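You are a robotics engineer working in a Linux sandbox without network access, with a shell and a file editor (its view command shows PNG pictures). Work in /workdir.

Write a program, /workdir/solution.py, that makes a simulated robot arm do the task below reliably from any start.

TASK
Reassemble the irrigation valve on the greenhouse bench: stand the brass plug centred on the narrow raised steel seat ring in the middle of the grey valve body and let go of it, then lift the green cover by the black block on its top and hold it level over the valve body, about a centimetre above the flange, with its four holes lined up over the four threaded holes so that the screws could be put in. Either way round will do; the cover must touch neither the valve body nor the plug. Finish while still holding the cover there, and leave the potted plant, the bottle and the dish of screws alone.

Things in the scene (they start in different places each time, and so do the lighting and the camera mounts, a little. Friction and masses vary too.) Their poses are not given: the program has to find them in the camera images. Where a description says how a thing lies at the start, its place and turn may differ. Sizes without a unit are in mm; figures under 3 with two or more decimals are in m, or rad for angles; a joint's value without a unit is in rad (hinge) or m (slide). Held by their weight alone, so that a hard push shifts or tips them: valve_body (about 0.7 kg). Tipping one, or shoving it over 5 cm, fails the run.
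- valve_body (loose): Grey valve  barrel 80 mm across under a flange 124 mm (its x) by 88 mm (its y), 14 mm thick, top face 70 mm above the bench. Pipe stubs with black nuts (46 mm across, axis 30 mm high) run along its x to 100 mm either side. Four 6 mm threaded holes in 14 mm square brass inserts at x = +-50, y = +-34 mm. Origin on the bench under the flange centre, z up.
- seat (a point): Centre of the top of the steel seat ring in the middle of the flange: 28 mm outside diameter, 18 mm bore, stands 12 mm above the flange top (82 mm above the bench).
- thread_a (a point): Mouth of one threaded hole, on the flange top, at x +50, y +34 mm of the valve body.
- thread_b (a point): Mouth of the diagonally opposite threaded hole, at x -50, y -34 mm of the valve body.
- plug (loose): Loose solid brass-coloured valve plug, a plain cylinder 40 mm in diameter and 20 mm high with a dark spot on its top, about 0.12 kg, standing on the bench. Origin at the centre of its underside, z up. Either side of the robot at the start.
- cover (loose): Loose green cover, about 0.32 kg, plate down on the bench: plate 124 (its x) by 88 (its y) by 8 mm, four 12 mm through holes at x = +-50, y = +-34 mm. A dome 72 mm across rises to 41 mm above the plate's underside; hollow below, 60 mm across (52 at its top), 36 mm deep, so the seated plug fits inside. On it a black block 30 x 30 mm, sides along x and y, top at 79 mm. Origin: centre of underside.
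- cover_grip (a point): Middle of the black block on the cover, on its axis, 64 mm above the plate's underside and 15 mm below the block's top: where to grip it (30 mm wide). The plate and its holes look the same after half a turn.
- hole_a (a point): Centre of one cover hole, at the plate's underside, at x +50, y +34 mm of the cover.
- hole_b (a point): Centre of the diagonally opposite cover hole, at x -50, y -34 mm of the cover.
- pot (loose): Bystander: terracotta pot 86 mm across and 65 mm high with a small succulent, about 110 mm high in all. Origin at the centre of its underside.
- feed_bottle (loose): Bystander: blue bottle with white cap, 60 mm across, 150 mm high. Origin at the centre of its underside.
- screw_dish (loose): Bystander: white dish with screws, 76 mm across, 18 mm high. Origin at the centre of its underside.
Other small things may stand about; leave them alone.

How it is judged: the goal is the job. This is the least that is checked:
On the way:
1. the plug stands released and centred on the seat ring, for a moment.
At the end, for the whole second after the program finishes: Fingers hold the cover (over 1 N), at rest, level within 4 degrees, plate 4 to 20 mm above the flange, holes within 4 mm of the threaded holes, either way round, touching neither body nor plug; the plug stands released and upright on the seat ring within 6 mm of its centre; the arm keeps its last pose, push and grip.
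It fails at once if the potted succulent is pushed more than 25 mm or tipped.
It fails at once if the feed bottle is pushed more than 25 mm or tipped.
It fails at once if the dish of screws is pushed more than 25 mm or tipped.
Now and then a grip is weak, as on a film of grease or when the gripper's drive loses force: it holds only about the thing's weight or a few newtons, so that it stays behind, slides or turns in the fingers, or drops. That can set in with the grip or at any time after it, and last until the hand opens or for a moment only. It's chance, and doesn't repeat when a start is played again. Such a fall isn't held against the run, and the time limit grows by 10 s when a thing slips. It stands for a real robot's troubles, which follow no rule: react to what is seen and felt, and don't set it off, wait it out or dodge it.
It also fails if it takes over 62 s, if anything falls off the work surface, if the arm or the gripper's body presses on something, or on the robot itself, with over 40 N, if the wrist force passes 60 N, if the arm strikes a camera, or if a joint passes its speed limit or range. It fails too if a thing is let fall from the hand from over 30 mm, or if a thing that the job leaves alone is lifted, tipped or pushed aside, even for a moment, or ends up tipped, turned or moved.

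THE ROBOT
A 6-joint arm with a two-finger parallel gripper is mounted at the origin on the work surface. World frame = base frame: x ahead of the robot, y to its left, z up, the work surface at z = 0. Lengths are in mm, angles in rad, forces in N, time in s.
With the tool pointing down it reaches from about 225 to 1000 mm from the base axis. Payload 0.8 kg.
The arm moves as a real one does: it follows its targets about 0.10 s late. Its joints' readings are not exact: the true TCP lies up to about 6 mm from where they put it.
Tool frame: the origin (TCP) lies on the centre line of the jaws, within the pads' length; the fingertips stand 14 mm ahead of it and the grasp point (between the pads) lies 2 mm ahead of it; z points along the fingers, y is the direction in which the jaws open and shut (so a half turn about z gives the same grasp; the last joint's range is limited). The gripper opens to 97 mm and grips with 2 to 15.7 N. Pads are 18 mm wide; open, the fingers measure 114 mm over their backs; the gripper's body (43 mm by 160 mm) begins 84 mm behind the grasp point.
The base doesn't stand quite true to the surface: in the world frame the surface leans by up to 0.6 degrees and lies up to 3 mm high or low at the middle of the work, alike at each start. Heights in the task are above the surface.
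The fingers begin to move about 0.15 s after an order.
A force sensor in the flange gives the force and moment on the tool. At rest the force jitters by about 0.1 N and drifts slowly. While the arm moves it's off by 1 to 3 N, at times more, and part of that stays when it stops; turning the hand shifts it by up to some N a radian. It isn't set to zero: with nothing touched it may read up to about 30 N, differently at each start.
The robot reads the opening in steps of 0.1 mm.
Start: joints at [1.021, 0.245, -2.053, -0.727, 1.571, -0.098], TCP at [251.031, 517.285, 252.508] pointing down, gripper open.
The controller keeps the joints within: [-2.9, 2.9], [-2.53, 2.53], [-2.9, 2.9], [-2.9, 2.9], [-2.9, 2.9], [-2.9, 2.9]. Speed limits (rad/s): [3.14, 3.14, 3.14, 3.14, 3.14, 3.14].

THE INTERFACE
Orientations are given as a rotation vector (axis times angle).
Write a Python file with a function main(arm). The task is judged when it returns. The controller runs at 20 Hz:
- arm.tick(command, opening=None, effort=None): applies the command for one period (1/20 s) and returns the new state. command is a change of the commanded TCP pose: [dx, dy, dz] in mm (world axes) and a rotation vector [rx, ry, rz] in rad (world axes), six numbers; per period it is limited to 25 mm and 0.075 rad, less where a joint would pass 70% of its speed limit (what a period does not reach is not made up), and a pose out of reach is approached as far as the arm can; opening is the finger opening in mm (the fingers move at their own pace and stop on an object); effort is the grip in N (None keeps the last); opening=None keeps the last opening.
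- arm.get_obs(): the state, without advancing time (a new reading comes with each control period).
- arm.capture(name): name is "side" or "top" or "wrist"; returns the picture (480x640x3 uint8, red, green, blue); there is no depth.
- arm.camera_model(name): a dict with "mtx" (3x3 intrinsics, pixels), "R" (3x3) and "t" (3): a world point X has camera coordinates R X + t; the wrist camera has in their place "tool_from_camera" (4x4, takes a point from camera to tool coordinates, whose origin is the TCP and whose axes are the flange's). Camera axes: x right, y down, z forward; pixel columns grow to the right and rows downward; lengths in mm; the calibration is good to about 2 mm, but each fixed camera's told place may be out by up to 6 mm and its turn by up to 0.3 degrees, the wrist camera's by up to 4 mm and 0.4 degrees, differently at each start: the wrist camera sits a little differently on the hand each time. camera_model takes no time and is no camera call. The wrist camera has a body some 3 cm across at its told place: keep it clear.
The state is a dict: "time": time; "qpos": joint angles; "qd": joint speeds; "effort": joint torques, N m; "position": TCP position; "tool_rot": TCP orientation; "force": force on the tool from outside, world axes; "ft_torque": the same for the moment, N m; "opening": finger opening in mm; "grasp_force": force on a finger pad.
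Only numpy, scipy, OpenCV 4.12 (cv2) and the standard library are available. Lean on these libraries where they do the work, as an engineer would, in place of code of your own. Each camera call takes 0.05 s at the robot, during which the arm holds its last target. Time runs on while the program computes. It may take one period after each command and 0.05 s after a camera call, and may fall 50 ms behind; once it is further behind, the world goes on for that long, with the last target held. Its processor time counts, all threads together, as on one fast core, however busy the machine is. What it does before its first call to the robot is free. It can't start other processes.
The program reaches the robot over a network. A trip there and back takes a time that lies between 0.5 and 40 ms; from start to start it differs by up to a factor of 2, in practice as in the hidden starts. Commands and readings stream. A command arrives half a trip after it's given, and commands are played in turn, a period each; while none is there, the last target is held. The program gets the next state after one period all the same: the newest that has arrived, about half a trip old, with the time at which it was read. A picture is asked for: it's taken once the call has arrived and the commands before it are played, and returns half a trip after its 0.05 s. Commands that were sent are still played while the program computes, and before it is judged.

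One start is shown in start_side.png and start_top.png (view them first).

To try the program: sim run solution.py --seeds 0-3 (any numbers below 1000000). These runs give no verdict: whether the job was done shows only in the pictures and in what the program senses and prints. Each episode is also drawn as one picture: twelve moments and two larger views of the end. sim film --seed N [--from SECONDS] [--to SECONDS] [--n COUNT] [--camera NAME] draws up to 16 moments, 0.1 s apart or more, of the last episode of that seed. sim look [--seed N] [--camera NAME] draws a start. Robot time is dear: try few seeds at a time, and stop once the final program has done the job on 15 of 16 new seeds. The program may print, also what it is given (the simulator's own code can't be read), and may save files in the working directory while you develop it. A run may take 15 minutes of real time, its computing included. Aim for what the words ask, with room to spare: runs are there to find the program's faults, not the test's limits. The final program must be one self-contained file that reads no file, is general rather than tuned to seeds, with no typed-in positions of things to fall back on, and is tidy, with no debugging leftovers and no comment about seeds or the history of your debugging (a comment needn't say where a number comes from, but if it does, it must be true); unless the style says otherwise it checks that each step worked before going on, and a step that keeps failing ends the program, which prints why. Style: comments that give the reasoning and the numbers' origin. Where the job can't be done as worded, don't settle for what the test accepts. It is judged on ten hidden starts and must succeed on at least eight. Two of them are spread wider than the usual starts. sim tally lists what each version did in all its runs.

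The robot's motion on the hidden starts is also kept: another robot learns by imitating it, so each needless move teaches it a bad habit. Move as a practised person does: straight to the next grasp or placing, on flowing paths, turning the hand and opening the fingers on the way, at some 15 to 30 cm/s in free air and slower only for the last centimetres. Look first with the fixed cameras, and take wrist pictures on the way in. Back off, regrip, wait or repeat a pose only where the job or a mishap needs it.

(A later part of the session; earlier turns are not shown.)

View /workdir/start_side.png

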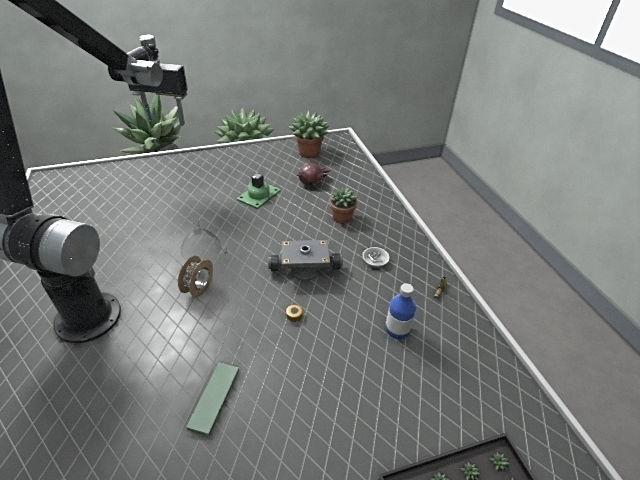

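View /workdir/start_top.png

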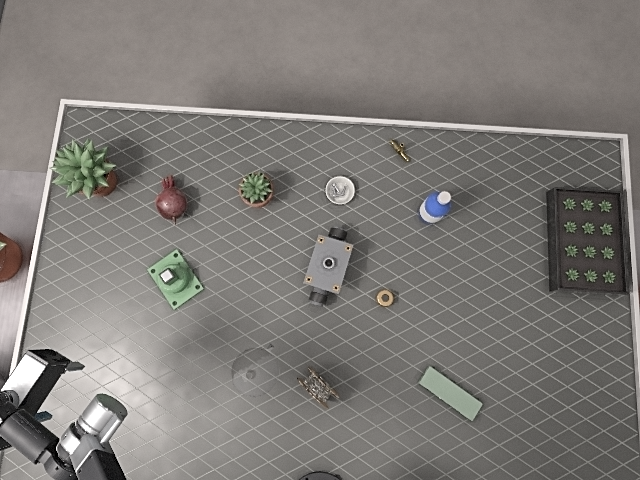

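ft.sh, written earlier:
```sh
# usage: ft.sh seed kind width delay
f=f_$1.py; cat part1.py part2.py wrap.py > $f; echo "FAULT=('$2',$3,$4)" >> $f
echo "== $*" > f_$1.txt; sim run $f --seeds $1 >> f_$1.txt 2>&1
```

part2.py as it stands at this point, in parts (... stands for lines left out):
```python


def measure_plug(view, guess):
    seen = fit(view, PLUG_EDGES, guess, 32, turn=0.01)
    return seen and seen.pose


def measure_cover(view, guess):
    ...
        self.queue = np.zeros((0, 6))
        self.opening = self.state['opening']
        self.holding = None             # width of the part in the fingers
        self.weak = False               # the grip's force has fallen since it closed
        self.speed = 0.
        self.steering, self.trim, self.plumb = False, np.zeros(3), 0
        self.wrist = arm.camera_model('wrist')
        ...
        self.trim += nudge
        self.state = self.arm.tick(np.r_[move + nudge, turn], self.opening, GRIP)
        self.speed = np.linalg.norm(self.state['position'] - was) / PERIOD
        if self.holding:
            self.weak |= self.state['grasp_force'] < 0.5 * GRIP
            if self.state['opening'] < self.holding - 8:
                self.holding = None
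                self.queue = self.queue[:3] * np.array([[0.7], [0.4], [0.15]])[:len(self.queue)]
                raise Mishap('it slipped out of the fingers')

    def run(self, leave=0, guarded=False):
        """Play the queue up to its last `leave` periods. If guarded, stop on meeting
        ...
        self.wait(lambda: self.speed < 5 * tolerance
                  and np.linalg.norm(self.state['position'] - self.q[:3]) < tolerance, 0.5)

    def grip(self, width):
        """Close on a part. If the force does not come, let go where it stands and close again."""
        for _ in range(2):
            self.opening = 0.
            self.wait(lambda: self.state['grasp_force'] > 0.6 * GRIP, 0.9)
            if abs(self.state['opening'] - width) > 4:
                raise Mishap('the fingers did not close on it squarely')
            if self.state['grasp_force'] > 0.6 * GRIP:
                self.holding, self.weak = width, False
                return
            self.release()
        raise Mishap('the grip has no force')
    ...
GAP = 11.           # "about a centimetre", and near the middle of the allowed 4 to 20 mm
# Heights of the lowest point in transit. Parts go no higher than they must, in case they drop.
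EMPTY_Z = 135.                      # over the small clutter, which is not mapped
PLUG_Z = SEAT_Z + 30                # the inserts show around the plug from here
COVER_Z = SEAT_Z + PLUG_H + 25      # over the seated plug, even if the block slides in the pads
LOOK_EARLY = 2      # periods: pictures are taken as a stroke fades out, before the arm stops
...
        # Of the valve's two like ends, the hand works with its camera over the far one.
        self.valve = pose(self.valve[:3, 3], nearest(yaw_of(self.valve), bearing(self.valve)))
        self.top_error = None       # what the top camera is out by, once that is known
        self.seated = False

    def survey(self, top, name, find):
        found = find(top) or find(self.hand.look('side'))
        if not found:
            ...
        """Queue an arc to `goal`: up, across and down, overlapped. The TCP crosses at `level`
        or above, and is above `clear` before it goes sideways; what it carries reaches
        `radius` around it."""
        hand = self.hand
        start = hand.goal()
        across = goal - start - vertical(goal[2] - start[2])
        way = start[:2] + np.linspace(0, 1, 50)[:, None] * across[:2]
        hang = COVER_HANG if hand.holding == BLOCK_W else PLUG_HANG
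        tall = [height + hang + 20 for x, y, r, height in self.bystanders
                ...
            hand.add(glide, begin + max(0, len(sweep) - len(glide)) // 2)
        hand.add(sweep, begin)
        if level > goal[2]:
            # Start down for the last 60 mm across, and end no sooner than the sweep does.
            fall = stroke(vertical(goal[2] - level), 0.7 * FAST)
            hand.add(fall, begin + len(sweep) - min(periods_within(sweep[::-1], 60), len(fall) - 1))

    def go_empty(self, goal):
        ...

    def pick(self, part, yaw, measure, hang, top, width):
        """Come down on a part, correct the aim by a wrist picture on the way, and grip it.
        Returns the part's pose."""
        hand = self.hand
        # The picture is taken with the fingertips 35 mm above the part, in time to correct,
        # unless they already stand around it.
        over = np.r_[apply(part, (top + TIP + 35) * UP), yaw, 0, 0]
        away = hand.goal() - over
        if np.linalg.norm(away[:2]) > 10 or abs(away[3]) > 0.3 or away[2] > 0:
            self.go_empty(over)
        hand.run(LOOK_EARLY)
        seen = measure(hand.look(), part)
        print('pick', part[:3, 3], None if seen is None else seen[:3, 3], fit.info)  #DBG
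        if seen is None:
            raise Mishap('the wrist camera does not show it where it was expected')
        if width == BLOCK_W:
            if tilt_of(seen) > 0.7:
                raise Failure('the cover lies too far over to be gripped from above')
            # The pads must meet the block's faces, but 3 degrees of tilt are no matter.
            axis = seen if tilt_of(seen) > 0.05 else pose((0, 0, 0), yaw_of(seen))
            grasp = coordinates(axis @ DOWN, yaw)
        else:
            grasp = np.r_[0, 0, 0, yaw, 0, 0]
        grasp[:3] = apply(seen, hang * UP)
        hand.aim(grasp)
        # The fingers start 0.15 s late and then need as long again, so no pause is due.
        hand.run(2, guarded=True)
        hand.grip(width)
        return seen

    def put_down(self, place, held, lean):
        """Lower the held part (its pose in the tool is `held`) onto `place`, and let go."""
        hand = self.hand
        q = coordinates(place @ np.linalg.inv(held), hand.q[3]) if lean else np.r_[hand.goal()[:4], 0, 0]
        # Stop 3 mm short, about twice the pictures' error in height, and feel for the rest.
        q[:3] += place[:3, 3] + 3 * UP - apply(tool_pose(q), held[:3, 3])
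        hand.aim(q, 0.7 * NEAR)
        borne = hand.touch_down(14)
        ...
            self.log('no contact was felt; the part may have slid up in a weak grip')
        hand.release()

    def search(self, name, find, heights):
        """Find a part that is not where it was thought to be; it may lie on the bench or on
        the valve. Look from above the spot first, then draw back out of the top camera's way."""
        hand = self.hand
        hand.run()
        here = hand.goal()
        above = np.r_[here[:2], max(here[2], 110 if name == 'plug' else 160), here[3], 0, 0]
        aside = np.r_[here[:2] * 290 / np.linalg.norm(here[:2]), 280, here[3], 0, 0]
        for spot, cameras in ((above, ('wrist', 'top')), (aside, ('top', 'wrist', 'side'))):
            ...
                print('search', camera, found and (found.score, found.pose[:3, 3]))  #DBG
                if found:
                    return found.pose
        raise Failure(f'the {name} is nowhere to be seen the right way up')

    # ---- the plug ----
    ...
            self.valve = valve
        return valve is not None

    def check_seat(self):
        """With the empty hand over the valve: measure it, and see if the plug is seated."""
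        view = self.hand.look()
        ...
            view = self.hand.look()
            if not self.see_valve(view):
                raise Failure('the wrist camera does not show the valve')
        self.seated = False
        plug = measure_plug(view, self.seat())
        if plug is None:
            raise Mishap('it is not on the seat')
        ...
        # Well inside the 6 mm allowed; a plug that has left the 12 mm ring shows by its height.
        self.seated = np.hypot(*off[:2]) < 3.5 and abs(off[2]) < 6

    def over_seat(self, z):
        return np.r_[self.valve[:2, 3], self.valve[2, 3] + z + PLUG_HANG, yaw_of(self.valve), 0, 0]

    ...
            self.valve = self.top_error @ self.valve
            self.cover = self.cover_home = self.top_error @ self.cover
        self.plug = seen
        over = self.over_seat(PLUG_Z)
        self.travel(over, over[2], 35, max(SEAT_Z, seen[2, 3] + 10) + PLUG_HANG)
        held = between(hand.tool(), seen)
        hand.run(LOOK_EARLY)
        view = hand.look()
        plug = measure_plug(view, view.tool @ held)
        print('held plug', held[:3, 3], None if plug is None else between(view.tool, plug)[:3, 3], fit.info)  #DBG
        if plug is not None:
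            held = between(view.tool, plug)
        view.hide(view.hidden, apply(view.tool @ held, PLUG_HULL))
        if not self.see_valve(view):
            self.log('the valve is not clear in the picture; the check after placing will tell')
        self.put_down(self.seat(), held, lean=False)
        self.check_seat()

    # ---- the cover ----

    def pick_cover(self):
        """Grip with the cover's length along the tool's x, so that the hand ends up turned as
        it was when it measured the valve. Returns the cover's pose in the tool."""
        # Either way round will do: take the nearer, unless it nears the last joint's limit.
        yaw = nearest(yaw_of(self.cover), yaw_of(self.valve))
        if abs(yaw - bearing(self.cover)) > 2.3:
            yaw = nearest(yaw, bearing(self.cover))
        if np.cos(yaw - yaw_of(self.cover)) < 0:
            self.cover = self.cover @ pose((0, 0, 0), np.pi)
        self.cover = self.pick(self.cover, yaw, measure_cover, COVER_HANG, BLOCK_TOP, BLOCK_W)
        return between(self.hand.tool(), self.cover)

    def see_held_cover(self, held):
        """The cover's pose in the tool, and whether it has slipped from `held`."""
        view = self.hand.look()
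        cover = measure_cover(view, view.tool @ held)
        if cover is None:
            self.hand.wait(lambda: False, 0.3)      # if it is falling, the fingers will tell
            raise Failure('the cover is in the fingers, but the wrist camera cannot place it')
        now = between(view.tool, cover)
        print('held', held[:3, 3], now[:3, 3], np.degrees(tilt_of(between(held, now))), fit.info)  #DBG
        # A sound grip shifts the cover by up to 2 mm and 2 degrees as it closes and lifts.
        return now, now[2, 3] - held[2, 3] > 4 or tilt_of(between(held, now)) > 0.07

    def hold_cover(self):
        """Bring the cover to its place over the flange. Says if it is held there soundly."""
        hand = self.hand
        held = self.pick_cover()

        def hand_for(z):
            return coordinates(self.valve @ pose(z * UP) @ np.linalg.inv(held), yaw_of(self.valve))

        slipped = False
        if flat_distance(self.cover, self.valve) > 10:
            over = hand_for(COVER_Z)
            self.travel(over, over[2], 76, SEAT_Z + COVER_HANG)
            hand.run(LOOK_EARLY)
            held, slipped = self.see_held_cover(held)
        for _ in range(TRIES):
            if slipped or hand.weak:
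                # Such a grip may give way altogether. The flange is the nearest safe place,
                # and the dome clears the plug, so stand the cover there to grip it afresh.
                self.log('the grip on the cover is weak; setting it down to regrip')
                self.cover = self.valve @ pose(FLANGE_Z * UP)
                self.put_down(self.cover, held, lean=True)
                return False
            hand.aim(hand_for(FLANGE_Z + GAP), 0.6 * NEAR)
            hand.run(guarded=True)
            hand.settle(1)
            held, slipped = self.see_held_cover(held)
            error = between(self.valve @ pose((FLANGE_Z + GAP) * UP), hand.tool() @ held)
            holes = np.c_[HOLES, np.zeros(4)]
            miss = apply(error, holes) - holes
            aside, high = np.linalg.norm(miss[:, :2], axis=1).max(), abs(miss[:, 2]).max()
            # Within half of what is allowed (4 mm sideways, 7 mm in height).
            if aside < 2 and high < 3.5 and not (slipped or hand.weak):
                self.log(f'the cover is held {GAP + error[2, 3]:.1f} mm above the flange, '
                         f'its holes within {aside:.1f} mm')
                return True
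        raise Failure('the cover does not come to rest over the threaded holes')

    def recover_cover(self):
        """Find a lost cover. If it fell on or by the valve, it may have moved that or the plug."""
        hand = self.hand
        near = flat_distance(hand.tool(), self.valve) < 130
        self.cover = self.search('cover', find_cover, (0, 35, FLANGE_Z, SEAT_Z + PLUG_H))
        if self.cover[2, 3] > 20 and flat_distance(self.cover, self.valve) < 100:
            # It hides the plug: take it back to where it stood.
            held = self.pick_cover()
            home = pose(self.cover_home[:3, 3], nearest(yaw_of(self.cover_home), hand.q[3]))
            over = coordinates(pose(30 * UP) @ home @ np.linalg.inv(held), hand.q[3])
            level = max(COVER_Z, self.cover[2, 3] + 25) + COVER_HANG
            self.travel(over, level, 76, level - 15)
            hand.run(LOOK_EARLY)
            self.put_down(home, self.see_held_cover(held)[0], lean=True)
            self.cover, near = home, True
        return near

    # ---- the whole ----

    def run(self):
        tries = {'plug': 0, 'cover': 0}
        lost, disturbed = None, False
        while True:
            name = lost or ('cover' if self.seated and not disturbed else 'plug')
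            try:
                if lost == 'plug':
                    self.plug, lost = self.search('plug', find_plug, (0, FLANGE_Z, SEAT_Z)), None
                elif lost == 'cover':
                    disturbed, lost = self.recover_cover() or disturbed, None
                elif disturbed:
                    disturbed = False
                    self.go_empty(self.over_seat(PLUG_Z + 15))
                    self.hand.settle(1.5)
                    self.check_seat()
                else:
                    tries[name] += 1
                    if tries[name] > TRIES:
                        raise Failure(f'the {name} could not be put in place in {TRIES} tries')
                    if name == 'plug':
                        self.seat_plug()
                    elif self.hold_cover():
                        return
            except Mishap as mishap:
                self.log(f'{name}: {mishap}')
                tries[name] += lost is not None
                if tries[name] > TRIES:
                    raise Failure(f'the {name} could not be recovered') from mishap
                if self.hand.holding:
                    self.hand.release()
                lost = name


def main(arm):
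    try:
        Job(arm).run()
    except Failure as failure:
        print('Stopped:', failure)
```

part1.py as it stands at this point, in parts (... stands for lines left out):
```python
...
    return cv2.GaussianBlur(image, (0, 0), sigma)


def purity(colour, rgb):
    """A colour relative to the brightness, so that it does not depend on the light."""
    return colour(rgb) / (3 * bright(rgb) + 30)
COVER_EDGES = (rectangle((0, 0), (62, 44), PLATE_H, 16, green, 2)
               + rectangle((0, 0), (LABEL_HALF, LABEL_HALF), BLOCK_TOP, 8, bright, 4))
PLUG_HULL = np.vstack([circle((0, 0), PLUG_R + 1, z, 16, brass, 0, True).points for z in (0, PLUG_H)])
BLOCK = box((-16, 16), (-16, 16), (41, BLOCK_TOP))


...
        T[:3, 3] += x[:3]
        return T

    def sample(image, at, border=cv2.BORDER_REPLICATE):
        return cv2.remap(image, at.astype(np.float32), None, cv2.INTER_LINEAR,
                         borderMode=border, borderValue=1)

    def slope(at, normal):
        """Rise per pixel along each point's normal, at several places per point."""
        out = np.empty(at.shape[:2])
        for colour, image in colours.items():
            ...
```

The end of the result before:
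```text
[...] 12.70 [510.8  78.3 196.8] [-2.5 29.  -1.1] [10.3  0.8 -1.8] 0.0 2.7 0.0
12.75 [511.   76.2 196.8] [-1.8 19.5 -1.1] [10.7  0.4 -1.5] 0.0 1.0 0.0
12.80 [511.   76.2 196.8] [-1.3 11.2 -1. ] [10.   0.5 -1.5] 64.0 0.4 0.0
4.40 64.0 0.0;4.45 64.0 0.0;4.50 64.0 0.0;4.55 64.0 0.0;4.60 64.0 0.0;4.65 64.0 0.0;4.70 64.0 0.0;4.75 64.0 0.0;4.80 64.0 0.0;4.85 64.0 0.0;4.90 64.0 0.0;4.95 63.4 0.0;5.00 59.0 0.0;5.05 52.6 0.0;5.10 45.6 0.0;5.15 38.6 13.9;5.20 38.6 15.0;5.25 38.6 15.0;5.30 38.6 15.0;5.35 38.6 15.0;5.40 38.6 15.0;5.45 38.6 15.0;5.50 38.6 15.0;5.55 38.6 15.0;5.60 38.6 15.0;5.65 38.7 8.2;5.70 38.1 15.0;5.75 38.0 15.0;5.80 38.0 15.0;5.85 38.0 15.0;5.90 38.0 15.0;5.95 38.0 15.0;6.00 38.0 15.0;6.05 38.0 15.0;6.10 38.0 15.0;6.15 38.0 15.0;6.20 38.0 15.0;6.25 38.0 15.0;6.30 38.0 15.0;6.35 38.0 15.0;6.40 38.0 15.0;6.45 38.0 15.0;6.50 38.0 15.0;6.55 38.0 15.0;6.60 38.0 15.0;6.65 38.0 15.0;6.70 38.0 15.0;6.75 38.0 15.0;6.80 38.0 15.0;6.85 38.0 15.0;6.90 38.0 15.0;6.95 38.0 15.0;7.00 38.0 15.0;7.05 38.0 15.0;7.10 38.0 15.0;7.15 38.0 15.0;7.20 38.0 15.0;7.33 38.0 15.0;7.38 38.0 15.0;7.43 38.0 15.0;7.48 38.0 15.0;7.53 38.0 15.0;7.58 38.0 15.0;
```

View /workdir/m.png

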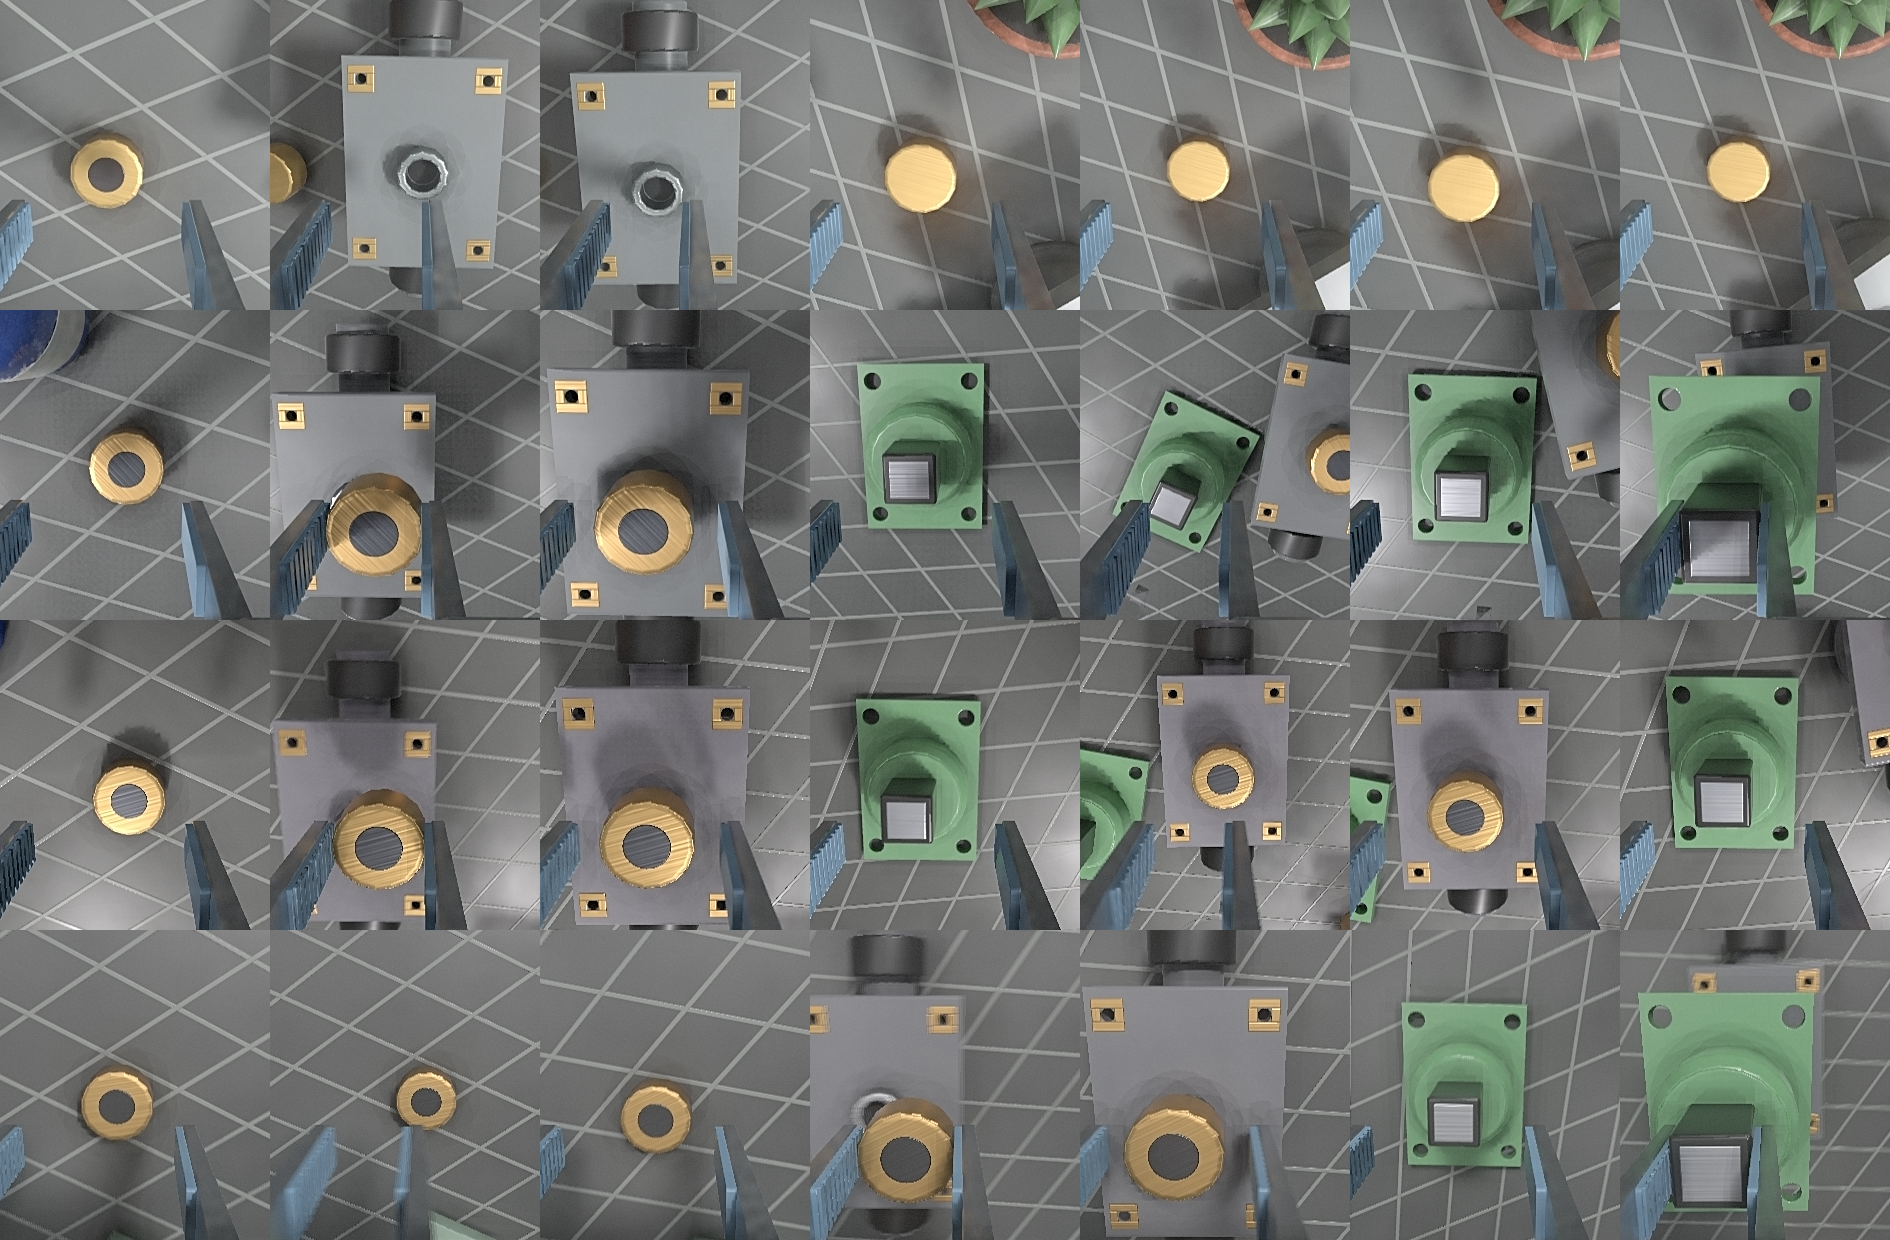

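```bash
cd /workdir; python3 - <<'E'
s=open('part2.py').read()
def rep(a,b):
    global s
    assert s.count(a)==1,a
    s=s.replace(a,b)
rep('''    seen = fit(view, PLUG_EDGES, guess, 32, turn=0.01)
    return seen and seen.pose
''','''    """Without the spot (the plug may land on its other face after a fall) the rim must do."""
    seen = fit(view, PLUG_EDGES, guess, 32, turn=0.01)
    if not seen or seen.score < 0.7:
        rim = fit(view, PLUG_EDGES[:1], guess, 32, turn=0.01)
        seen = rim if rim and rim.score > 0.75 else seen
    return seen and seen.pose


def spot_shows(view, plug):
    """Whether the middle of the plug's upper face is much less yellow than the rest of it."""
    middle, ring = (view.project(apply(plug, circle((0, 0), r, PLUG_H, 12, brass, 0, True).points))
                    for r in (5, 15))
    middle, ring = (np.median(sample(brass(view.rgb), at[None])) for at in (middle, ring))
    return middle < 0.5 * ring
''')
rep('''        self.weak = False               # the grip's force has fallen since it closed
''','')
rep('''        if self.holding:
            self.weak |= self.state['grasp_force'] < 0.5 * GRIP
            if self.state['opening'] < self.holding - 8:
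                self.holding = None
                self.queue = self.queue[:3] * np.array([[0.7], [0.4], [0.15]])[:len(self.queue)]
                raise Mishap('it slipped out of the fingers')
''','''        if self.holding and self.state['opening'] < self.holding - 8:
            self.holding, self.steering = None, False
            self.queue = self.queue[:3] * np.array([[0.7], [0.4], [0.15]])[:len(self.queue)]   # brake
            raise Mishap('it slipped out of the fingers')
''')
rep('''            self.wait(lambda: self.state['grasp_force'] > 0.6 * GRIP, 0.9)''','''            self.wait(self.firm, 0.9)''')
rep('''            if self.state['grasp_force'] > 0.6 * GRIP:
                self.holding, self.weak = width, False
''','''            if self.firm():
                self.holding = width
''')
rep('''    def grip(self''','''    def firm(self):
        return self.state['grasp_force'] > 0.6 * GRIP

    def grip(self''')
rep('''            # Start down for the last 60 mm across, and end no sooner than the sweep does.
            fall = stroke(vertical(goal[2] - level), 0.7 * FAST)
            hand.add(fall, begin + len(sweep) - min(periods_within(sweep[::-1], 60), len(fall) - 1))''',
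'''            # Start down in the last 60 mm across, and end after the sweep: sideways motion
            # blurs a picture and makes its moment matter.
            fall = stroke(vertical(goal[2] - level), 0.7 * FAST)
            hand.add(fall, begin + len(sweep) - min(periods_within(sweep[::-1], 60), len(fall) - 3))''')
rep('''        over = self.over_seat(PLUG_Z)
        self.travel(over, over[2], 35,''','''        over = self.over_seat(PLUG_Z - 10)
        self.travel(over, over[2] + 10, 35,''')
rep("PLUG_Z = SEAT_Z + 30                # the inserts show around the plug from here","PLUG_Z = SEAT_Z + 32                # over the seat, with room to look and correct on the way down")
rep("TRIES = 4","TRIES = 7           # grips in all: two are needed, and each takes about 7 of the 62 s")
rep('''        self.seated = False

    def survey''','''        self.part = 'plug'          # the part being dealt with
        self.seated = False         # the plug has been seen standing on the seat
        self.disturbed = False      # since then, the cover may have knocked it or the valve
        self.held = None            # pose in the tool of the part in the fingers

    def survey''')
rep('''        Returns the part's pose."""''','''        Returns the part's pose as seen."""''')
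rep('''        seen = measure(hand.look(), part)
''','''        view = hand.look()
        seen = measure(view, part)
''')
rep('''        else:
            grasp = np.r_[0, 0, 0, yaw, 0, 0]
''','''        else:
            if not spot_shows(view, seen):
                self.log('note: the plug has landed spot down and will be seated that way up')
            grasp = np.r_[0, 0, 0, yaw, 0, 0]
''')
rep('''        hand.grip(width)
        return seen

    def put_down(self, place, held, lean):
        """Lower the held part (its pose in the tool is `held`) onto `place`, and let go."""
        hand = self.hand
''','''        hand.grip(width)
        self.held = between(hand.tool(), seen)
        return seen

    def put_down(self, place, lean):
        """Lower the held part onto `place`, and let go. With `lean`, the hand also turns and
        leans as the part's pose in the fingers requires."""
        hand, held = self.hand, self.held
''')
a=s.index('    def check_seat(self)');b=s.index('    def over_seat')
s=s[:a]+'''    def see_plug_seated(self, view):
        """Measure the plug on the seat; says whether it is there at all."""
        plug = measure_plug(view, self.seat())
        self.seated = False
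        if plug is not None:
            self.plug = plug
            off = between(self.seat(), plug)[:3, 3]
            self.log(f'the plug stands {np.hypot(*off[:2]):.1f} mm from the centre of the seat')
            print(off, fit.info)  #DBG
            # Well inside the 6 mm allowed; a plug that has left the 12 mm ring shows by its height.
            self.seated = np.hypot(*off[:2]) < 3.5 and abs(off[2]) < 6
        return plug is not None

    def check_seat(self):
        """With the empty hand over the valve, measure the valve and the plug on it."""
        self.part, self.seated, self.disturbed = 'plug', False, False
        view = self.hand.look()
        if not self.see_valve(view):
            self.go_empty(self.over_seat(PLUG_Z + 40))
            self.hand.settle(2)
            view = self.hand.look()
            if not self.see_valve(view):
                raise Failure('the wrist camera does not show the valve')
        if not self.see_plug_seated(view):
            raise Mishap('it is not on the seat')

'''+s[b:]
rep('''        held = between(hand.tool(), seen)
        hand.run(LOOK_EARLY)
        view = hand.look()
        plug = measure_plug(view, view.tool @ held)
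        print('held plug', held[:3, 3], None if plug is None else between(view.tool, plug)[:3, 3], fit.info)  #DBG
        if plug is not None:
            held = between(view.tool, plug)
        view.hide(view.hidden, apply(view.tool @ held, PLUG_HULL))
''','''        hand.run(LOOK_EARLY)
        # One picture gives both the plug in the fingers, where it may have slid, and the valve.
        view = hand.look()
        plug = measure_plug(view, view.tool @ self.held)
        print('held plug', self.held[:3, 3], None if plug is None else between(view.tool, plug)[:3, 3], fit.info)  #DBG
        if plug is not None:
            self.held = between(view.tool, plug)
        view.hide(view.hidden, apply(view.tool @ self.held, PLUG_HULL))
''')
rep("self.put_down(self.seat(), held, lean=False)","self.put_down(self.seat(), lean=False)")
a=s.index('    def pick_cover(self)');b=s.index('def main(arm)')
s=s[:a]+'''    def pick_cover(self):
        """Grip with the cover's length along the tool's x, so that the hand ends up turned as
        it was when it measured the valve."""
        # Either way round will do: take the nearer, unless it nears the last joint's limit.
        yaw = nearest(yaw_of(self.cover), yaw_of(self.valve))
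        if abs(yaw - bearing(self.cover)) > 2.3:
            yaw = nearest(yaw, bearing(self.cover))
        if np.cos(yaw - yaw_of(self.cover)) < 0:
            self.cover = self.cover @ pose((0, 0, 0), np.pi)
        self.cover = self.pick(self.cover, yaw, measure_cover, COVER_HANG, BLOCK_TOP, BLOCK_W)
        if self.cover[2, 3] < self.valve[2, 3] + 20:
            # The arm strays by up to 9 mm in a quick lift, so first draw a cover that lies
            # closer than 15 mm to the valve away from it.
            outline = apply(self.cover, np.vstack([edge.points for edge in COVER_EDGES[:4]] + [PLATE]))
            body = placed(VALVE_BODY, self.valve)
            room = (np.linalg.norm(outline[:, None, :2] - body[:, :2], axis=2) - body[:, 2]).min()
            print('room', room)  #DBG
            if room < 15:
                away = (self.cover - self.valve)[:2, 3] / flat_distance(self.cover, self.valve)
                self.hand.add(stroke(np.r_[(15 - room) * away, 10, 0, 0, 0], NEAR, 0.2))

    def hand_for(self, cover):
        """Where the hand must be to hold the cover at this pose."""
        return coordinates(cover @ np.linalg.inv(self.held), yaw_of(cover))

    def carry_cover(self, to):
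        goal = self.hand_for(to)
        level = max(COVER_Z + self.valve[2, 3], self.cover[2, 3] + 25) + self.held[2, 3]
        # From beside the valve it need only clear the flange at first; from on it, the plug.
        on_valve = flat_distance(self.hand.tool(), self.valve) < 100
        self.travel(goal, level, 76, level - 10 if on_valve else SEAT_Z + COVER_HANG)

    def see_held_cover(self, play):
        """Measure the cover in the fingers. Returns the picture, and whether the cover has
        slid by more than `play` or swung by as many degrees."""
        for _ in range(2):
            view = self.hand.look()
            cover = measure_cover(view, view.tool @ self.held)
            if cover is not None:
                before, self.held = self.held, between(view.tool, cover)
                print('held', before[:3, 3], self.held[:3, 3], np.degrees(tilt_of(between(before, self.held))), fit.info)  #DBG
                swing = np.degrees(tilt_of(between(before, self.held)))
                return view, max(self.held[2, 3] - before[2, 3], swing) > play
            self.hand.wait(lambda: False, 0.25)     # if it is falling, the fingers will tell
        raise Failure('the cover is in the fingers, but the wrist camera cannot place it')

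    def look_past_cover(self):
        """After a knock, measure the valve and the plug anew with the cover held 100 mm to
        one side, where it hides neither. Says if the plug is still seated."""
        side = np.copysign(100, between(self.valve, self.hand.tool())[1, 3])
        self.carry_cover(self.valve @ pose((0, side, COVER_Z)))
        self.hand.settle(2)
        view, _ = self.see_held_cover(np.inf)
        view.hide(view.hidden, apply(view.tool @ self.held, PLATE))
        self.disturbed = False
        return self.see_valve(view) and self.see_plug_seated(view) and self.seated

    def park_cover(self):
        """Stand the cover where it first stood, and go back to see to the plug."""
        home = pose(self.cover_home[:3, 3], nearest(yaw_of(self.cover_home), self.hand.q[3]))
        self.carry_cover(pose(30 * UP) @ home)
        self.hand.run(LOOK_EARLY)
        self.see_held_cover(np.inf)
        self.cover = home
        self.put_down(home, lean=True)
        self.go_empty(self.over_seat(PLUG_Z + 15))
        self.hand.settle(2)
        self.check_seat()

    def hold_cover(self):
        """Bring the cover to its place over the flange. Says if it is held there soundly."""
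        hand, self.part = self.hand, 'cover'
        if not hand.holding:
            self.pick_cover()
            off = between(self.valve @ pose(FLANGE_Z * UP), self.cover)[:3, 3]
            # On the valve but not squarely on the flange, it may have met the plug.
            self.disturbed |= off[2] > -50 and np.linalg.norm(off) > 5
        if self.disturbed and not self.look_past_cover():
            self.park_cover()
            return False
        slipped = False
        if flat_distance(hand.tool(), self.valve) > 15:
            self.carry_cover(self.valve @ pose(COVER_Z * UP))
            hand.run(LOOK_EARLY)
            # A sound grip shifts the cover by up to 2 mm as it closes and lifts.
            _, slipped = self.see_held_cover(4)
        target = self.valve @ pose((FLANGE_Z + GAP) * UP)
        holes = np.c_[HOLES, np.zeros(4)]
        for _ in range(4):
            if slipped or not hand.firm():
                # Such a grip may give way altogether. The flange is the nearest safe place,
                # and the dome clears the plug, so stand the cover there to grip it afresh.
                self.log('the grip on the cover is weak; setting it down to regrip')
                self.cover = self.valve @ pose(FLANGE_Z * UP)
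                self.put_down(self.cover, lean=True)
                return False
            hand.aim(self.hand_for(target), 0.6 * NEAR)
            hand.run(guarded=True)
            hand.settle(1)
            view, slipped = self.see_held_cover(2.5)
            miss = apply(between(target, view.tool @ self.held), holes) - holes
            aside = np.linalg.norm(miss[:, :2], axis=1).max()
            # Within half of what is allowed: 4 mm sideways, and 7 mm down.
            if aside < 2 and abs(miss[:, 2]).max() < 3.5 and hand.firm() and not slipped:
                self.log(f'the cover is held {GAP + miss[:, 2].mean():.1f} mm above the flange, '
                         f'its holes within {aside:.1f} mm')
                return True
        raise Failure('the cover does not come to rest over the threaded holes')

    # ---- the whole ----

    def recover(self):
        """Find out how things stand after a mishap."""
        if self.part == 'plug':
            self.plug = self.search(find_plug, (0, FLANGE_Z, SEAT_Z))
        elif self.hand.holding:
            self.disturbed = True
        else:
            self.cover = self.search(find_cover, (0, 35, FLANGE_Z, SEAT_Z + PLUG_H))
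            # The cover reaches 76 mm from its centre, the valve 100 mm.
            self.disturbed |= flat_distance(self.cover, self.valve) < 180

    def run(self):
        for _ in range(TRIES):
            try:
                if not self.seated:
                    self.seat_plug()
                elif self.hold_cover():
                    return
            except Mishap as mishap:
                self.log(f'{self.part}: {mishap}')
                self.recover()
        raise Failure(f'the {self.part} is still not in place after {TRIES} grips in all')


'''+s[b:]
rep("def search(self, name, find, heights)","def search(self, find, heights)")
rep("110 if name == 'plug'","110 if self.part == 'plug'")
rep("f'the {name} is nowhere to be seen the right way up'","f'the {self.part} is nowhere to be seen standing flat'")
rep('''        hand = self.hand
        hand.run()
        here''','''        hand = self.hand
        hand.opening = JAWS_OPEN
        hand.run()
        here''')
open('part2.py','w').write(s)
s=open('part1.py').read()
rep('''    def sample(image, at, border=cv2.BORDER_REPLICATE):
        return cv2.remap(image, at.astype(np.float32), None, cv2.INTER_LINEAR,
                         borderMode=border, borderValue=1)

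''','')
rep('''def purity(''','''def sample(image, at, border=cv2.BORDER_REPLICATE):
    return cv2.remap(image, at.astype(np.float32), None, cv2.INTER_LINEAR,
                     borderMode=border, borderValue=1)


def purity(''')
rep("BLOCK = box(","PLATE = box((-63, 63), (-45, 45), (0, PLATE_H))\nBLOCK = box(")
open('part1.py','w').write(s)
E
cat part1.py part2.py > dev0.py; python3 -m pyflakes dev0.py 2>&1 | head; mv d/r* d/old
sh ft.sh 19 weak 30 1.5; sh ft.sh 20 drop 30 1.25; sh ft.sh 21 drop 39 1.25; sh ft.sh 22 drop 30 0.0; cat f_19.txt f_2[0-2].txt
```

```bash
cd /workdir; mkdir -p looks; for s in $(seq 100 159); do f=$(sim look --seed $s --camera top | awk '{print $2}'); mv $f looks/$s.png; done; cat > t3.py <<'E'
from part1 import *
import pickle,glob
np.set_printoptions(precision=0,suppress=True,linewidth=200)
m=pickle.load(open(sorted(glob.glob('d/p*.pkl'))[0],'rb'))['top'][1]
E=np.eye(4);E[:3,:3]=m['R'];E[:3,3]=m['t']
sh=lambda r:None if r is None else '%.2f %s %4.0f'%(r[0],r[1][:2,3],np.degrees(nearest(yaw_of(r[1]),0)))
for f in sorted(glob.glob('looks/*.png')):
    v=View(cv2.imread(f)[...,::-1],m['mtx'],E);a,b,c=find_valve(v),find_cover(v),find_plug(v)
    print(f[6:9],sh(a),'|',sh(b),'|',sh(c),'|',np.array(find_bystanders(v)).astype(int)[:,:3].tolist())
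E
python3 t3.py
```

```text
== 19 weak 30 1.5
seed 19: ran (19.17 s, 0.06 s of it while the program computed)
  peaks (forces smoothed over 0.04 s; joint_speed as a share of its limit): {'wrist_N': 10.01, 'joint_speed': 0.3}
  printed:
    pads [-0.94 -2.32  0.1 ] (64, 64, 64, 0.19)
    pick [ 378. -300.    0.] [ 376.84 -310.46    4.41] (78, 80, 80, 0.33)
    held plug [ 0.32  0.47 20.53] [-0.08  0.41 20.38] (59, 61, 80, 0.47)
    valve [529.46  89.73   4.41] [533.32  94.62   3.61] (57, 58, 112, 0.09)
    touch True [-0.21  0.36 -2.93] [-3.06 -0.9   0.  ]
    valve [533.32  94.62   3.61] [533.94  94.78   2.56] (96, 98, 112, 0.14)
      8.6 s  the plug stands 0.3 mm from the centre of the seat
    [0.27 0.12 0.77] (77, 80, 80, 0.46)
    pick [549.73 355.35   4.41] [554.29 364.76   0.82] (96, 96, 96, 0.11)
    room 162.40757851680982
    held [ 0.64  0.21 66.58] [ 0.65  0.35 66.21] 0.7254827435233301 (62, 62, 96, 0.15)
     13.3 s  the grip on the cover is weak; setting it down to regrip
    touch True [ 0.75  0.01 -2.51] [-0.11 -0.27  0.  ]
    pick [532.87  94.82  72.55] [534.7   94.3   73.02] (73, 73, 96, 0.18)
    held [ 1.19  0.14 66.83] [ 1.17  0.19 66.84] 0.02240651616685979 (61, 61, 96, 0.07)
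     16.7 s  the cover is held 11.9 mm above the flange, its holes within 1.3 mm
    d/r2150373.pkl
seed 19 drawn, picture: /workdir/pics/film_32_19.png
1 run
== 20 drop 30 1.25
seed 20: ran (21.99 s, 0.11 s of it while the program computed)
  peaks (forces smoothed over 0.04 s; joint_speed as a share of its limit): {'wrist_N': 9.26, 'joint_speed': 0.26}
  printed:
    pads [ 0.07 -0.08 -1.73] (64, 64, 64, 0.19)
    pick [ 478. -328.    0.] [ 482.4  -324.91    5.87] (80, 80, 80, 0.28)
    held plug [ 0.47  1.73 19.65] [ 1.46  0.54 19.44] (56, 62, 80, 0.39)
    valve [519.72 -73.92   5.87] [521.49 -72.35   3.07] (64, 64, 112, 0.17)
    touch True [ 0.15  0.31 -1.26] [-0.22 -0.29  0.  ]
    valve [521.49 -72.35   3.07] [522.28 -72.1    3.21] (95, 95, 112, 0.16)
      8.1 s  the plug stands 0.5 mm from the centre of the seat
    [ 0.37 -0.37  1.37] (80, 80, 80, 0.37)
    pick [525.11 273.2    5.87] [527.05 277.09   1.91] (94, 94, 96, 0.07)
    room 248.48045555757687
     13.1 s  cover: it slipped out of the fingers
    search wrist (np.float64(1.356575473287807), array([514.97,  14.23,   0.  ]))
    pick [514.97  14.23   0.  ] [514.27  13.32   3.86] (86, 92, 96, 0.16)
    room -12.734398470430392
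    held [ 0.33  0.63 66.58] [ 0.28  0.58 67.79] 0.09397825442901335 (65, 65, 96, 0.07)
    valve [522.28 -72.1    3.21] [522.19 -71.01   3.71] (105, 112, 112, 0.25)
     17.5 s  the plug stands 1.1 mm from the centre of the seat
    [-0.01  1.1   2.35] (80, 80, 80, 0.33)
    held [ 0.28  0.58 67.79] [ 0.28  0.53 68.14] 0.15451706627206413 (65, 65, 96, 0.11)
    held [ 0.28  0.53 68.14] [ 0.32  0.56 68.14] 0.05751673173701896 (65, 65, 96, 0.07)
     19.4 s  the cover is held 11.6 mm above the flange, its holes within 0.7 mm
    d/r2150917.pkl
seed 20 drawn, picture: /workdir/pics/film_33_20.png
1 run
== 21 drop 39 1.25
seed 21: ran (20.22 s, 0.14 s of it while the program computed)
  peaks (forces smoothed over 0.04 s; joint_speed as a share of its limit): {'wrist_N': 8.8, 'joint_speed': 0.39}
  printed:
    pads [ 1.18 -0.01 -0.66] (64, 64, 64, 0.16)
    pick [ 594. -242.    0.] [ 594.71 -248.73    5.48] (75, 80, 80, 0.34)
    held plug [ 0.21  0.39 20.17] [ 3.26  0.09 41.92] (70, 75, 80, 0.43)
    valve [536.27 -59.54   5.48] [536.06 -59.82   3.36] (78, 78, 112, 0.33)
      6.8 s  plug: it slipped out of the fingers
    search wrist (np.float32(0.9530688), array([580., -56.,  70.]))
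    pick [580. -56.  70.] [580.57 -56.1   73.42] (73, 80, 80, 0.35)
    held plug [-0.32  0.32 20.52] [ 0.4  -0.08 19.16] (53, 62, 80, 0.41)
    valve [536.06 -59.82   3.36] [535.56 -59.54   3.94] (67, 70, 112, 0.3)
    touch True [ 0.56 -0.27 -2.51] [-0.06 -0.5   0.  ]
    valve [535.56 -59.54   3.94] [535.14 -59.8    3.63] (100, 100, 112, 0.22)
     11.6 s  the plug stands 1.6 mm from the centre of the seat
    [ 1.61 -0.12  0.29] (76, 80, 80, 0.42)
    pick [540.29 244.29   5.48] [538.4  245.85   3.01] (92, 92, 96, 0.11)
    room 163.03382801856125
    held [ 0.64  0.1  66.55] [ 0.23 -0.17 67.63] 0.354927266046705 (64, 64, 96, 0.08)
    held [ 0.23 -0.17 67.63] [ 0.29 -0.19 67.57] 0.035373390231577984 (64, 64, 96, 0.06)
     17.7 s  the cover is held 11.8 mm above the flange, its holes within 0.7 mm
    d/r2151438.pkl
seed 21 drawn, picture: /workdir/pics/film_34_21.png
1 run
== 22 drop 30 0.0
seed 22: ran (20.43 s, 0.13 s of it while the program computed)
  peaks (forces smoothed over 0.04 s; joint_speed as a share of its limit): {'wrist_N': 10.82, 'joint_speed': 0.31}
  printed:
    pads [-1.45  0.32  1.64] (64, 64, 64, 0.2)
    pick [ 412. -352.    0.] [ 420.59 -352.51    7.51] (80, 80, 80, 0.27)
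    held plug [-0.29  0.58 20.26] [-0.52  0.41 21.89] (58, 63, 80, 0.37)
    valve [609.96  15.91   7.51] [608.41  18.1    4.41] (62, 63, 112, 0.29)
    touch True [-1.51  0.41 -2.2 ] [-1.6 -0.3  0. ]
    valve [608.41  18.1    4.41] [609.04  18.57   3.93] (96, 97, 112, 0.22)
      8.7 s  the plug stands 0.4 mm from the centre of the seat
    [-0.32 -0.17  1.69] (77, 80, 80, 0.37)
    pick [389.23 219.97   7.51] [387.97 227.23   1.56] (96, 96, 96, 0.1)
    room 157.46660838375092
     12.3 s  cover: it slipped out of the fingers
    search wrist (np.float64(2.1679142681793317), array([388.14, 227.72,   0.  ]))
    pick [388.14 227.72   0.  ] [385.65 227.43   2.45] (96, 96, 96, 0.08)
    room 159.0649714808298
    held [-0.1   0.59 66.96] [-0.72  1.08 69.03] 0.21959189778916705 (65, 66, 96, 0.13)
    held [-0.72  1.08 69.03] [-0.73  1.08 69.1 ] 0.03147598535295444 (65, 66, 96, 0.13)
     17.9 s  the cover is held 11.6 mm above the flange, its holes within 0.7 mm
    d/r2151930.pkl
seed 22 drawn, picture: /workdir/pics/film_35_22.png
1 run
```

```text
100 1.79 [575.  30.]  -25 | 2.34 [649. 233.]   66 | 0.96 [ 420. -330.]    0 | [[842, 233, 35], [620, 216, 55]]
101 1.90 [566. -49.]    3 | 2.36 [ 546. -412.]  -36 | 0.94 [508. 376.]    0 | [[718, -216, 35], [539, -370, 55]]
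102 1.73 [547. -60.]  -11 | 1.91 [ 471. -333.]  -47 | 0.95 [408. 204.]    0 | [[699, 294, 35]]
103 1.73 [581. -85.]   20 | 2.67 [584. 165.]   68 | 0.94 [ 498. -322.]    0 | [[761, 200, 35], [569, 155, 55]]
104 1.86 [621.  14.]  -22 | 2.41 [572. 187.]  -12 | 0.91 [ 574. -260.]    0 | [[674, -185, 35], [553, 177, 55]]
105 1.95 [593. -29.]   -1 | 3.02 [ 537. -266.]  -47 | 0.96 [532. 242.]    0 | [[703, 143, 35], [525, -242, 55], [761, 583, 55]]
106 1.71 [629.  -5.]   -1 | 2.35 [628. 118.]   11 | 0.95 [ 412. -352.]    0 | [[736, 132, 35], [610, 110, 55], [732, 586, 55]]
107 1.59 [601. -72.]   13 | 2.53 [ 453. -298.]  -54 | 0.96 [494. 144.]    0 | [[685, -243, 35], [449, -271, 55]]
108 2.02 [487. -34.]  -10 | 2.72 [ 561. -305.]  -72 | 0.96 [414. 180.]    0 | [[647, -198, 35], [547, -277, 55], [750, 590, 55]]
109 1.93 [492.  48.]  -11 | 2.69 [627. 191.]   -1 | 0.92 [ 424. -206.]    0 | [[709, -235, 35], [607, 180, 55]]
110 1.99 [530. -44.]    0 | 2.73 [470. 347.]  -36 | 0.93 [ 372. -396.]    0 | [[677, 165, 35], [463, 323, 55], [718, 586, 55], [761, 587, 55]]
111 1.75 [ 576. -136.]    9 | 2.50 [484. 216.]    5 | 0.92 [ 386. -218.]    0 | [[725, -187, 35], [476, 200, 55]]
112 1.85 [580. -42.]  -29 | 2.74 [515. 193.]  -18 | 0.95 [ 496. -272.]    0 | [[746, -162, 35], [504, 180, 55]]
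113 1.86 [472.  -3.]    6 | 2.36 [ 552. -155.]   80 | 0.95 [406. 336.]    0 | [[694, 117, 35], [535, -134, 55]]
114 1.90 [ 562. -172.]   10 | 2.73 [637. 141.]  -11 | 0.94 [ 596. -346.]    0 | [[720, -219, 35], [616, 132, 55], [778, 598, 55]]
115 2.02 [ 542. -108.]   19 | 2.80 [ 451. -306.]   47 | 0.95 [462. 136.]    0 | [[690, 210, 35], [446, -278, 55]]
116 1.83 [614.  97.]   27 | 1.85 [ 482. -327.]  -85 | 0.95 [544. 326.]    0 | [[742, -203, 35]]
117 1.85 [632.  19.]   -8 | 2.60 [ 549. -321.]   70 | 0.97 [366. 282.]    0 | [[661, -233, 35], [527, -289, 55]]
118 1.73 [678.  20.]  -15 | 2.77 [ 503. -364.]   27 | 0.95 [560. 166.]    0 | [[735, -211, 35], [498, -329, 55]]
119 1.79 [612.  24.]  -21 | 2.39 [598. 172.]   42 | 0.95 [ 532. -224.]    0 | [[753, 202, 35], [583, 161, 55], [752, 587, 55]]
120 1.70 [ 459. -141.]    8 | 2.41 [440. 206.]   67 | 0.93 [ 644. -204.]    0 | [[658, -273, 35], [437, 193, 55]]
121 1.68 [494. -82.]    5 | 2.65 [ 519. -367.]  -43 | 0.96 [444. 276.]    0 | [[715, -174, 35], [508, -332, 55]]
122 1.67 [ 548. -116.]  -15 | 2.08 [498. 264.]   68 | 0.95 [ 526. -264.]    0 | [[718, 211, 35], [488, 244, 55], [769, 593, 55]]
123 1.71 [627.  32.]  -19 | 2.50 [ 535. -325.]  -18 | 0.93 [548. 330.]    0 | [[675, -148, 35], [522, -293, 55]]
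124 1.79 [649. 122.]   15 | 2.29 [555. 343.]   69 | 0.86 [ 554. -312.]    0 | [[640, 261, 35], [543, 319, 55], [741, 587, 55]]
125 1.76 [660. -19.]  -17 | 2.18 [ 480. -353.]  -85 | 0.92 [530. 308.]    0 | [[766, 150, 35], [474, -321, 55]]
126 1.86 [576.   9.]   28 | 2.61 [587. 285.]  -51 | 0.95 [ 488. -406.]    0 | [[734, -241, 35], [567, 266, 55]]
127 1.70 [592. -44.]   23 | 2.43 [402. 310.]   50 | 0.95 [ 464. -222.]    0 | [[673, 256, 35], [401, 289, 55]]
128 1.86 [584. -79.]   -6 | 2.13 [563. 187.]    8 | 0.93 [ 578. -376.]    0 | [[742, 136, 35], [549, 176, 55]]
129 1.89 [624.  52.]   23 | 2.63 [ 522. -220.]  -80 | 0.96 [474. 186.]    0 | [[662, 256, 35], [512, -199, 55], [723, 578, 55]]
130 1.76 [528. -47.]   -6 | 2.34 [501. 297.]  -50 | 0.94 [ 592. -346.]    0 | [[706, -151, 35], [493, 269, 55], [731, 592, 55]]
131 1.80 [598. -38.]  -21 | 2.60 [523. 357.]   12 | 0.95 [ 548. -212.]    0 | [[706, 171, 35], [511, 332, 55], [769, 580, 55]]
132 1.80 [495.  75.]   24 | 2.12 [408. 225.]   51 | 0.95 [ 522. -316.]    0 | [[677, -157, 35], [399, 194, 55]]
133 1.75 [540. -76.]    5 | 2.79 [ 436. -305.]  -37 | 0.91 [378. 260.]    0 | [[659, 139, 35], [433, -277, 55]]
134 1.70 [510.  -2.]   15 | 2.52 [572. 183.]   65 | 0.95 [ 364. -302.]    0 | [[692, 233, 35], [558, 171, 55]]
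135 1.82 [463.  -6.]   30 | 2.54 [464. 123.]  -14 | 0.95 [ 552. -174.]    0 | [[714, 191, 35], [453, 115, 55]]
136 1.86 [ 601. -153.]   -8 | 2.07 [ 442. -218.]   60 | 0.95 [556. 290.]    0 | [[697, 197, 35]]
137 1.79 [ 648. -158.]    7 | 2.15 [604. 130.]   61 | 0.95 [ 466. -296.]    0 | [[620, -271, 35], [579, 123, 55], [775, 590, 55]]
138 1.68 [475. -20.]   26 | 2.36 [ 465. -167.]  -78 | 0.95 [464. 270.]    0 | [[729, -198, 35], [461, -144, 55]]
139 1.60 [ 617. -108.]  -27 | 2.49 [ 441. -291.]   68 | 0.95 [508. 258.]    0 | [[740, -282, 35], [437, -264, 55]]
140 1.94 [588.  31.]  -16 | 2.56 [489. 378.]  -73 | 0.94 [ 572. -126.]    0 | [[723, -233, 35], [477, 352, 55]]
141 1.93 [476. -30.]  -19 | 2.73 [ 452. -244.]   33 | 0.95 [592. 238.]    0 | [[679, 204, 35], [447, -219, 55], [740, 582, 55]]
142 1.92 [ 428. -167.]   26 | 2.28 [449. 384.]   21 | 0.95 [ 446. -358.]    0 | [[680, -257, 35]]
143 1.89 [502. 106.]    9 | 1.68 [ 576. -382.]  -36 | 0.94 [562. 224.]    0 | [[741, 194, 35]]
144 1.67 [ 565. -150.]  -22 | 2.44 [ 445. -394.]  -62 | 0.95 [558. 144.]    0 | [[686, 245, 35], [434, -348, 55]]
145 1.91 [460. -38.]  -19 | 2.45 [ 417. -324.]   73 | 0.94 [600. 346.]    0 | [[735, 152, 35], [412, -294, 55], [748, 591, 55]]
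146 1.65 [498. -67.]   -1 | 2.84 [ 467. -254.]  -34 | 0.94 [458. 280.]    0 | [[699, 224, 35], [460, -230, 55]]
147 1.88 [659. -41.]    4 | 2.35 [550. 320.]   47 | 0.87 [ 394. -362.]    0 | [[719, -241, 35], [531, 292, 55], [710, 584, 55], [750, 586, 55]]
148 1.78 [490.  42.]   11 | 2.53 [ 600. -249.]  -14 | 0.95 [552. 172.]    0 | [[643, 202, 35], [566, -218, 55]]
149 1.85 [513. -25.]   12 | 2.52 [ 438. -216.]   23 | 0.96 [408. 166.]    0 | [[728, 129, 35], [425, -191, 55], [738, 581, 55], [779, 585, 55]]
150 1.99 [523. -22.]  -10 | 2.96 [624. 247.]   26 | 0.94 [ 550. -382.]    0 | [[738, 159, 35], [605, 230, 55]]
151 1.61 [633. -21.]    8 | 1.57 [546. 351.]  -60 | 0.95 [ 548. -182.]    0 | [[659, 163, 35]]
152 1.82 [569. -17.]    4 | 2.54 [491. 204.]  -57 | 0.94 [ 502. -188.]    0 | [[763, -258, 35], [482, 186, 55]]
153 1.76 [553. -38.]   19 | 1.79 [ 493. -277.]  -38 | 0.96 [562. 238.]    0 | [[685, -208, 35], [484, -245, 55]]
154 1.85 [505.  15.]  -18 | 2.80 [ 533. -332.]    0 | 0.95 [608. 138.]    0 | [[640, -154, 35], [529, -295, 55]]
155 2.12 [589.   0.]    7 | 2.45 [ 441. -314.]  -49 | 0.96 [380. 244.]    0 | [[673, 222, 35], [437, -283, 55]]
156 1.84 [ 552. -138.]  -23 | 2.24 [ 493. -324.]   46 | 0.96 [378. 228.]    0 | [[722, 143, 35], [482, -283, 55], [703, 578, 55], [743, 580, 55]]
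157 1.71 [528. -68.]  -19 | 2.12 [ 546. -259.]  -77 | 0.86 [514. 400.]    0 | [[719, -294, 35], [535, -236, 55]]
158 1.77 [563.  48.]    2 | 2.17 [ 469. -182.]   -7 | 0.91 [582. 408.]    0 | [[654, 241, 35], [471, -161, 55]]
159 1.77 [ 557. -113.]  -12 | 2.61 [ 395. -397.]  -66 | 0.95 [540. 266.]    0 | [[694, -220, 35], [394, -361, 55]]
```

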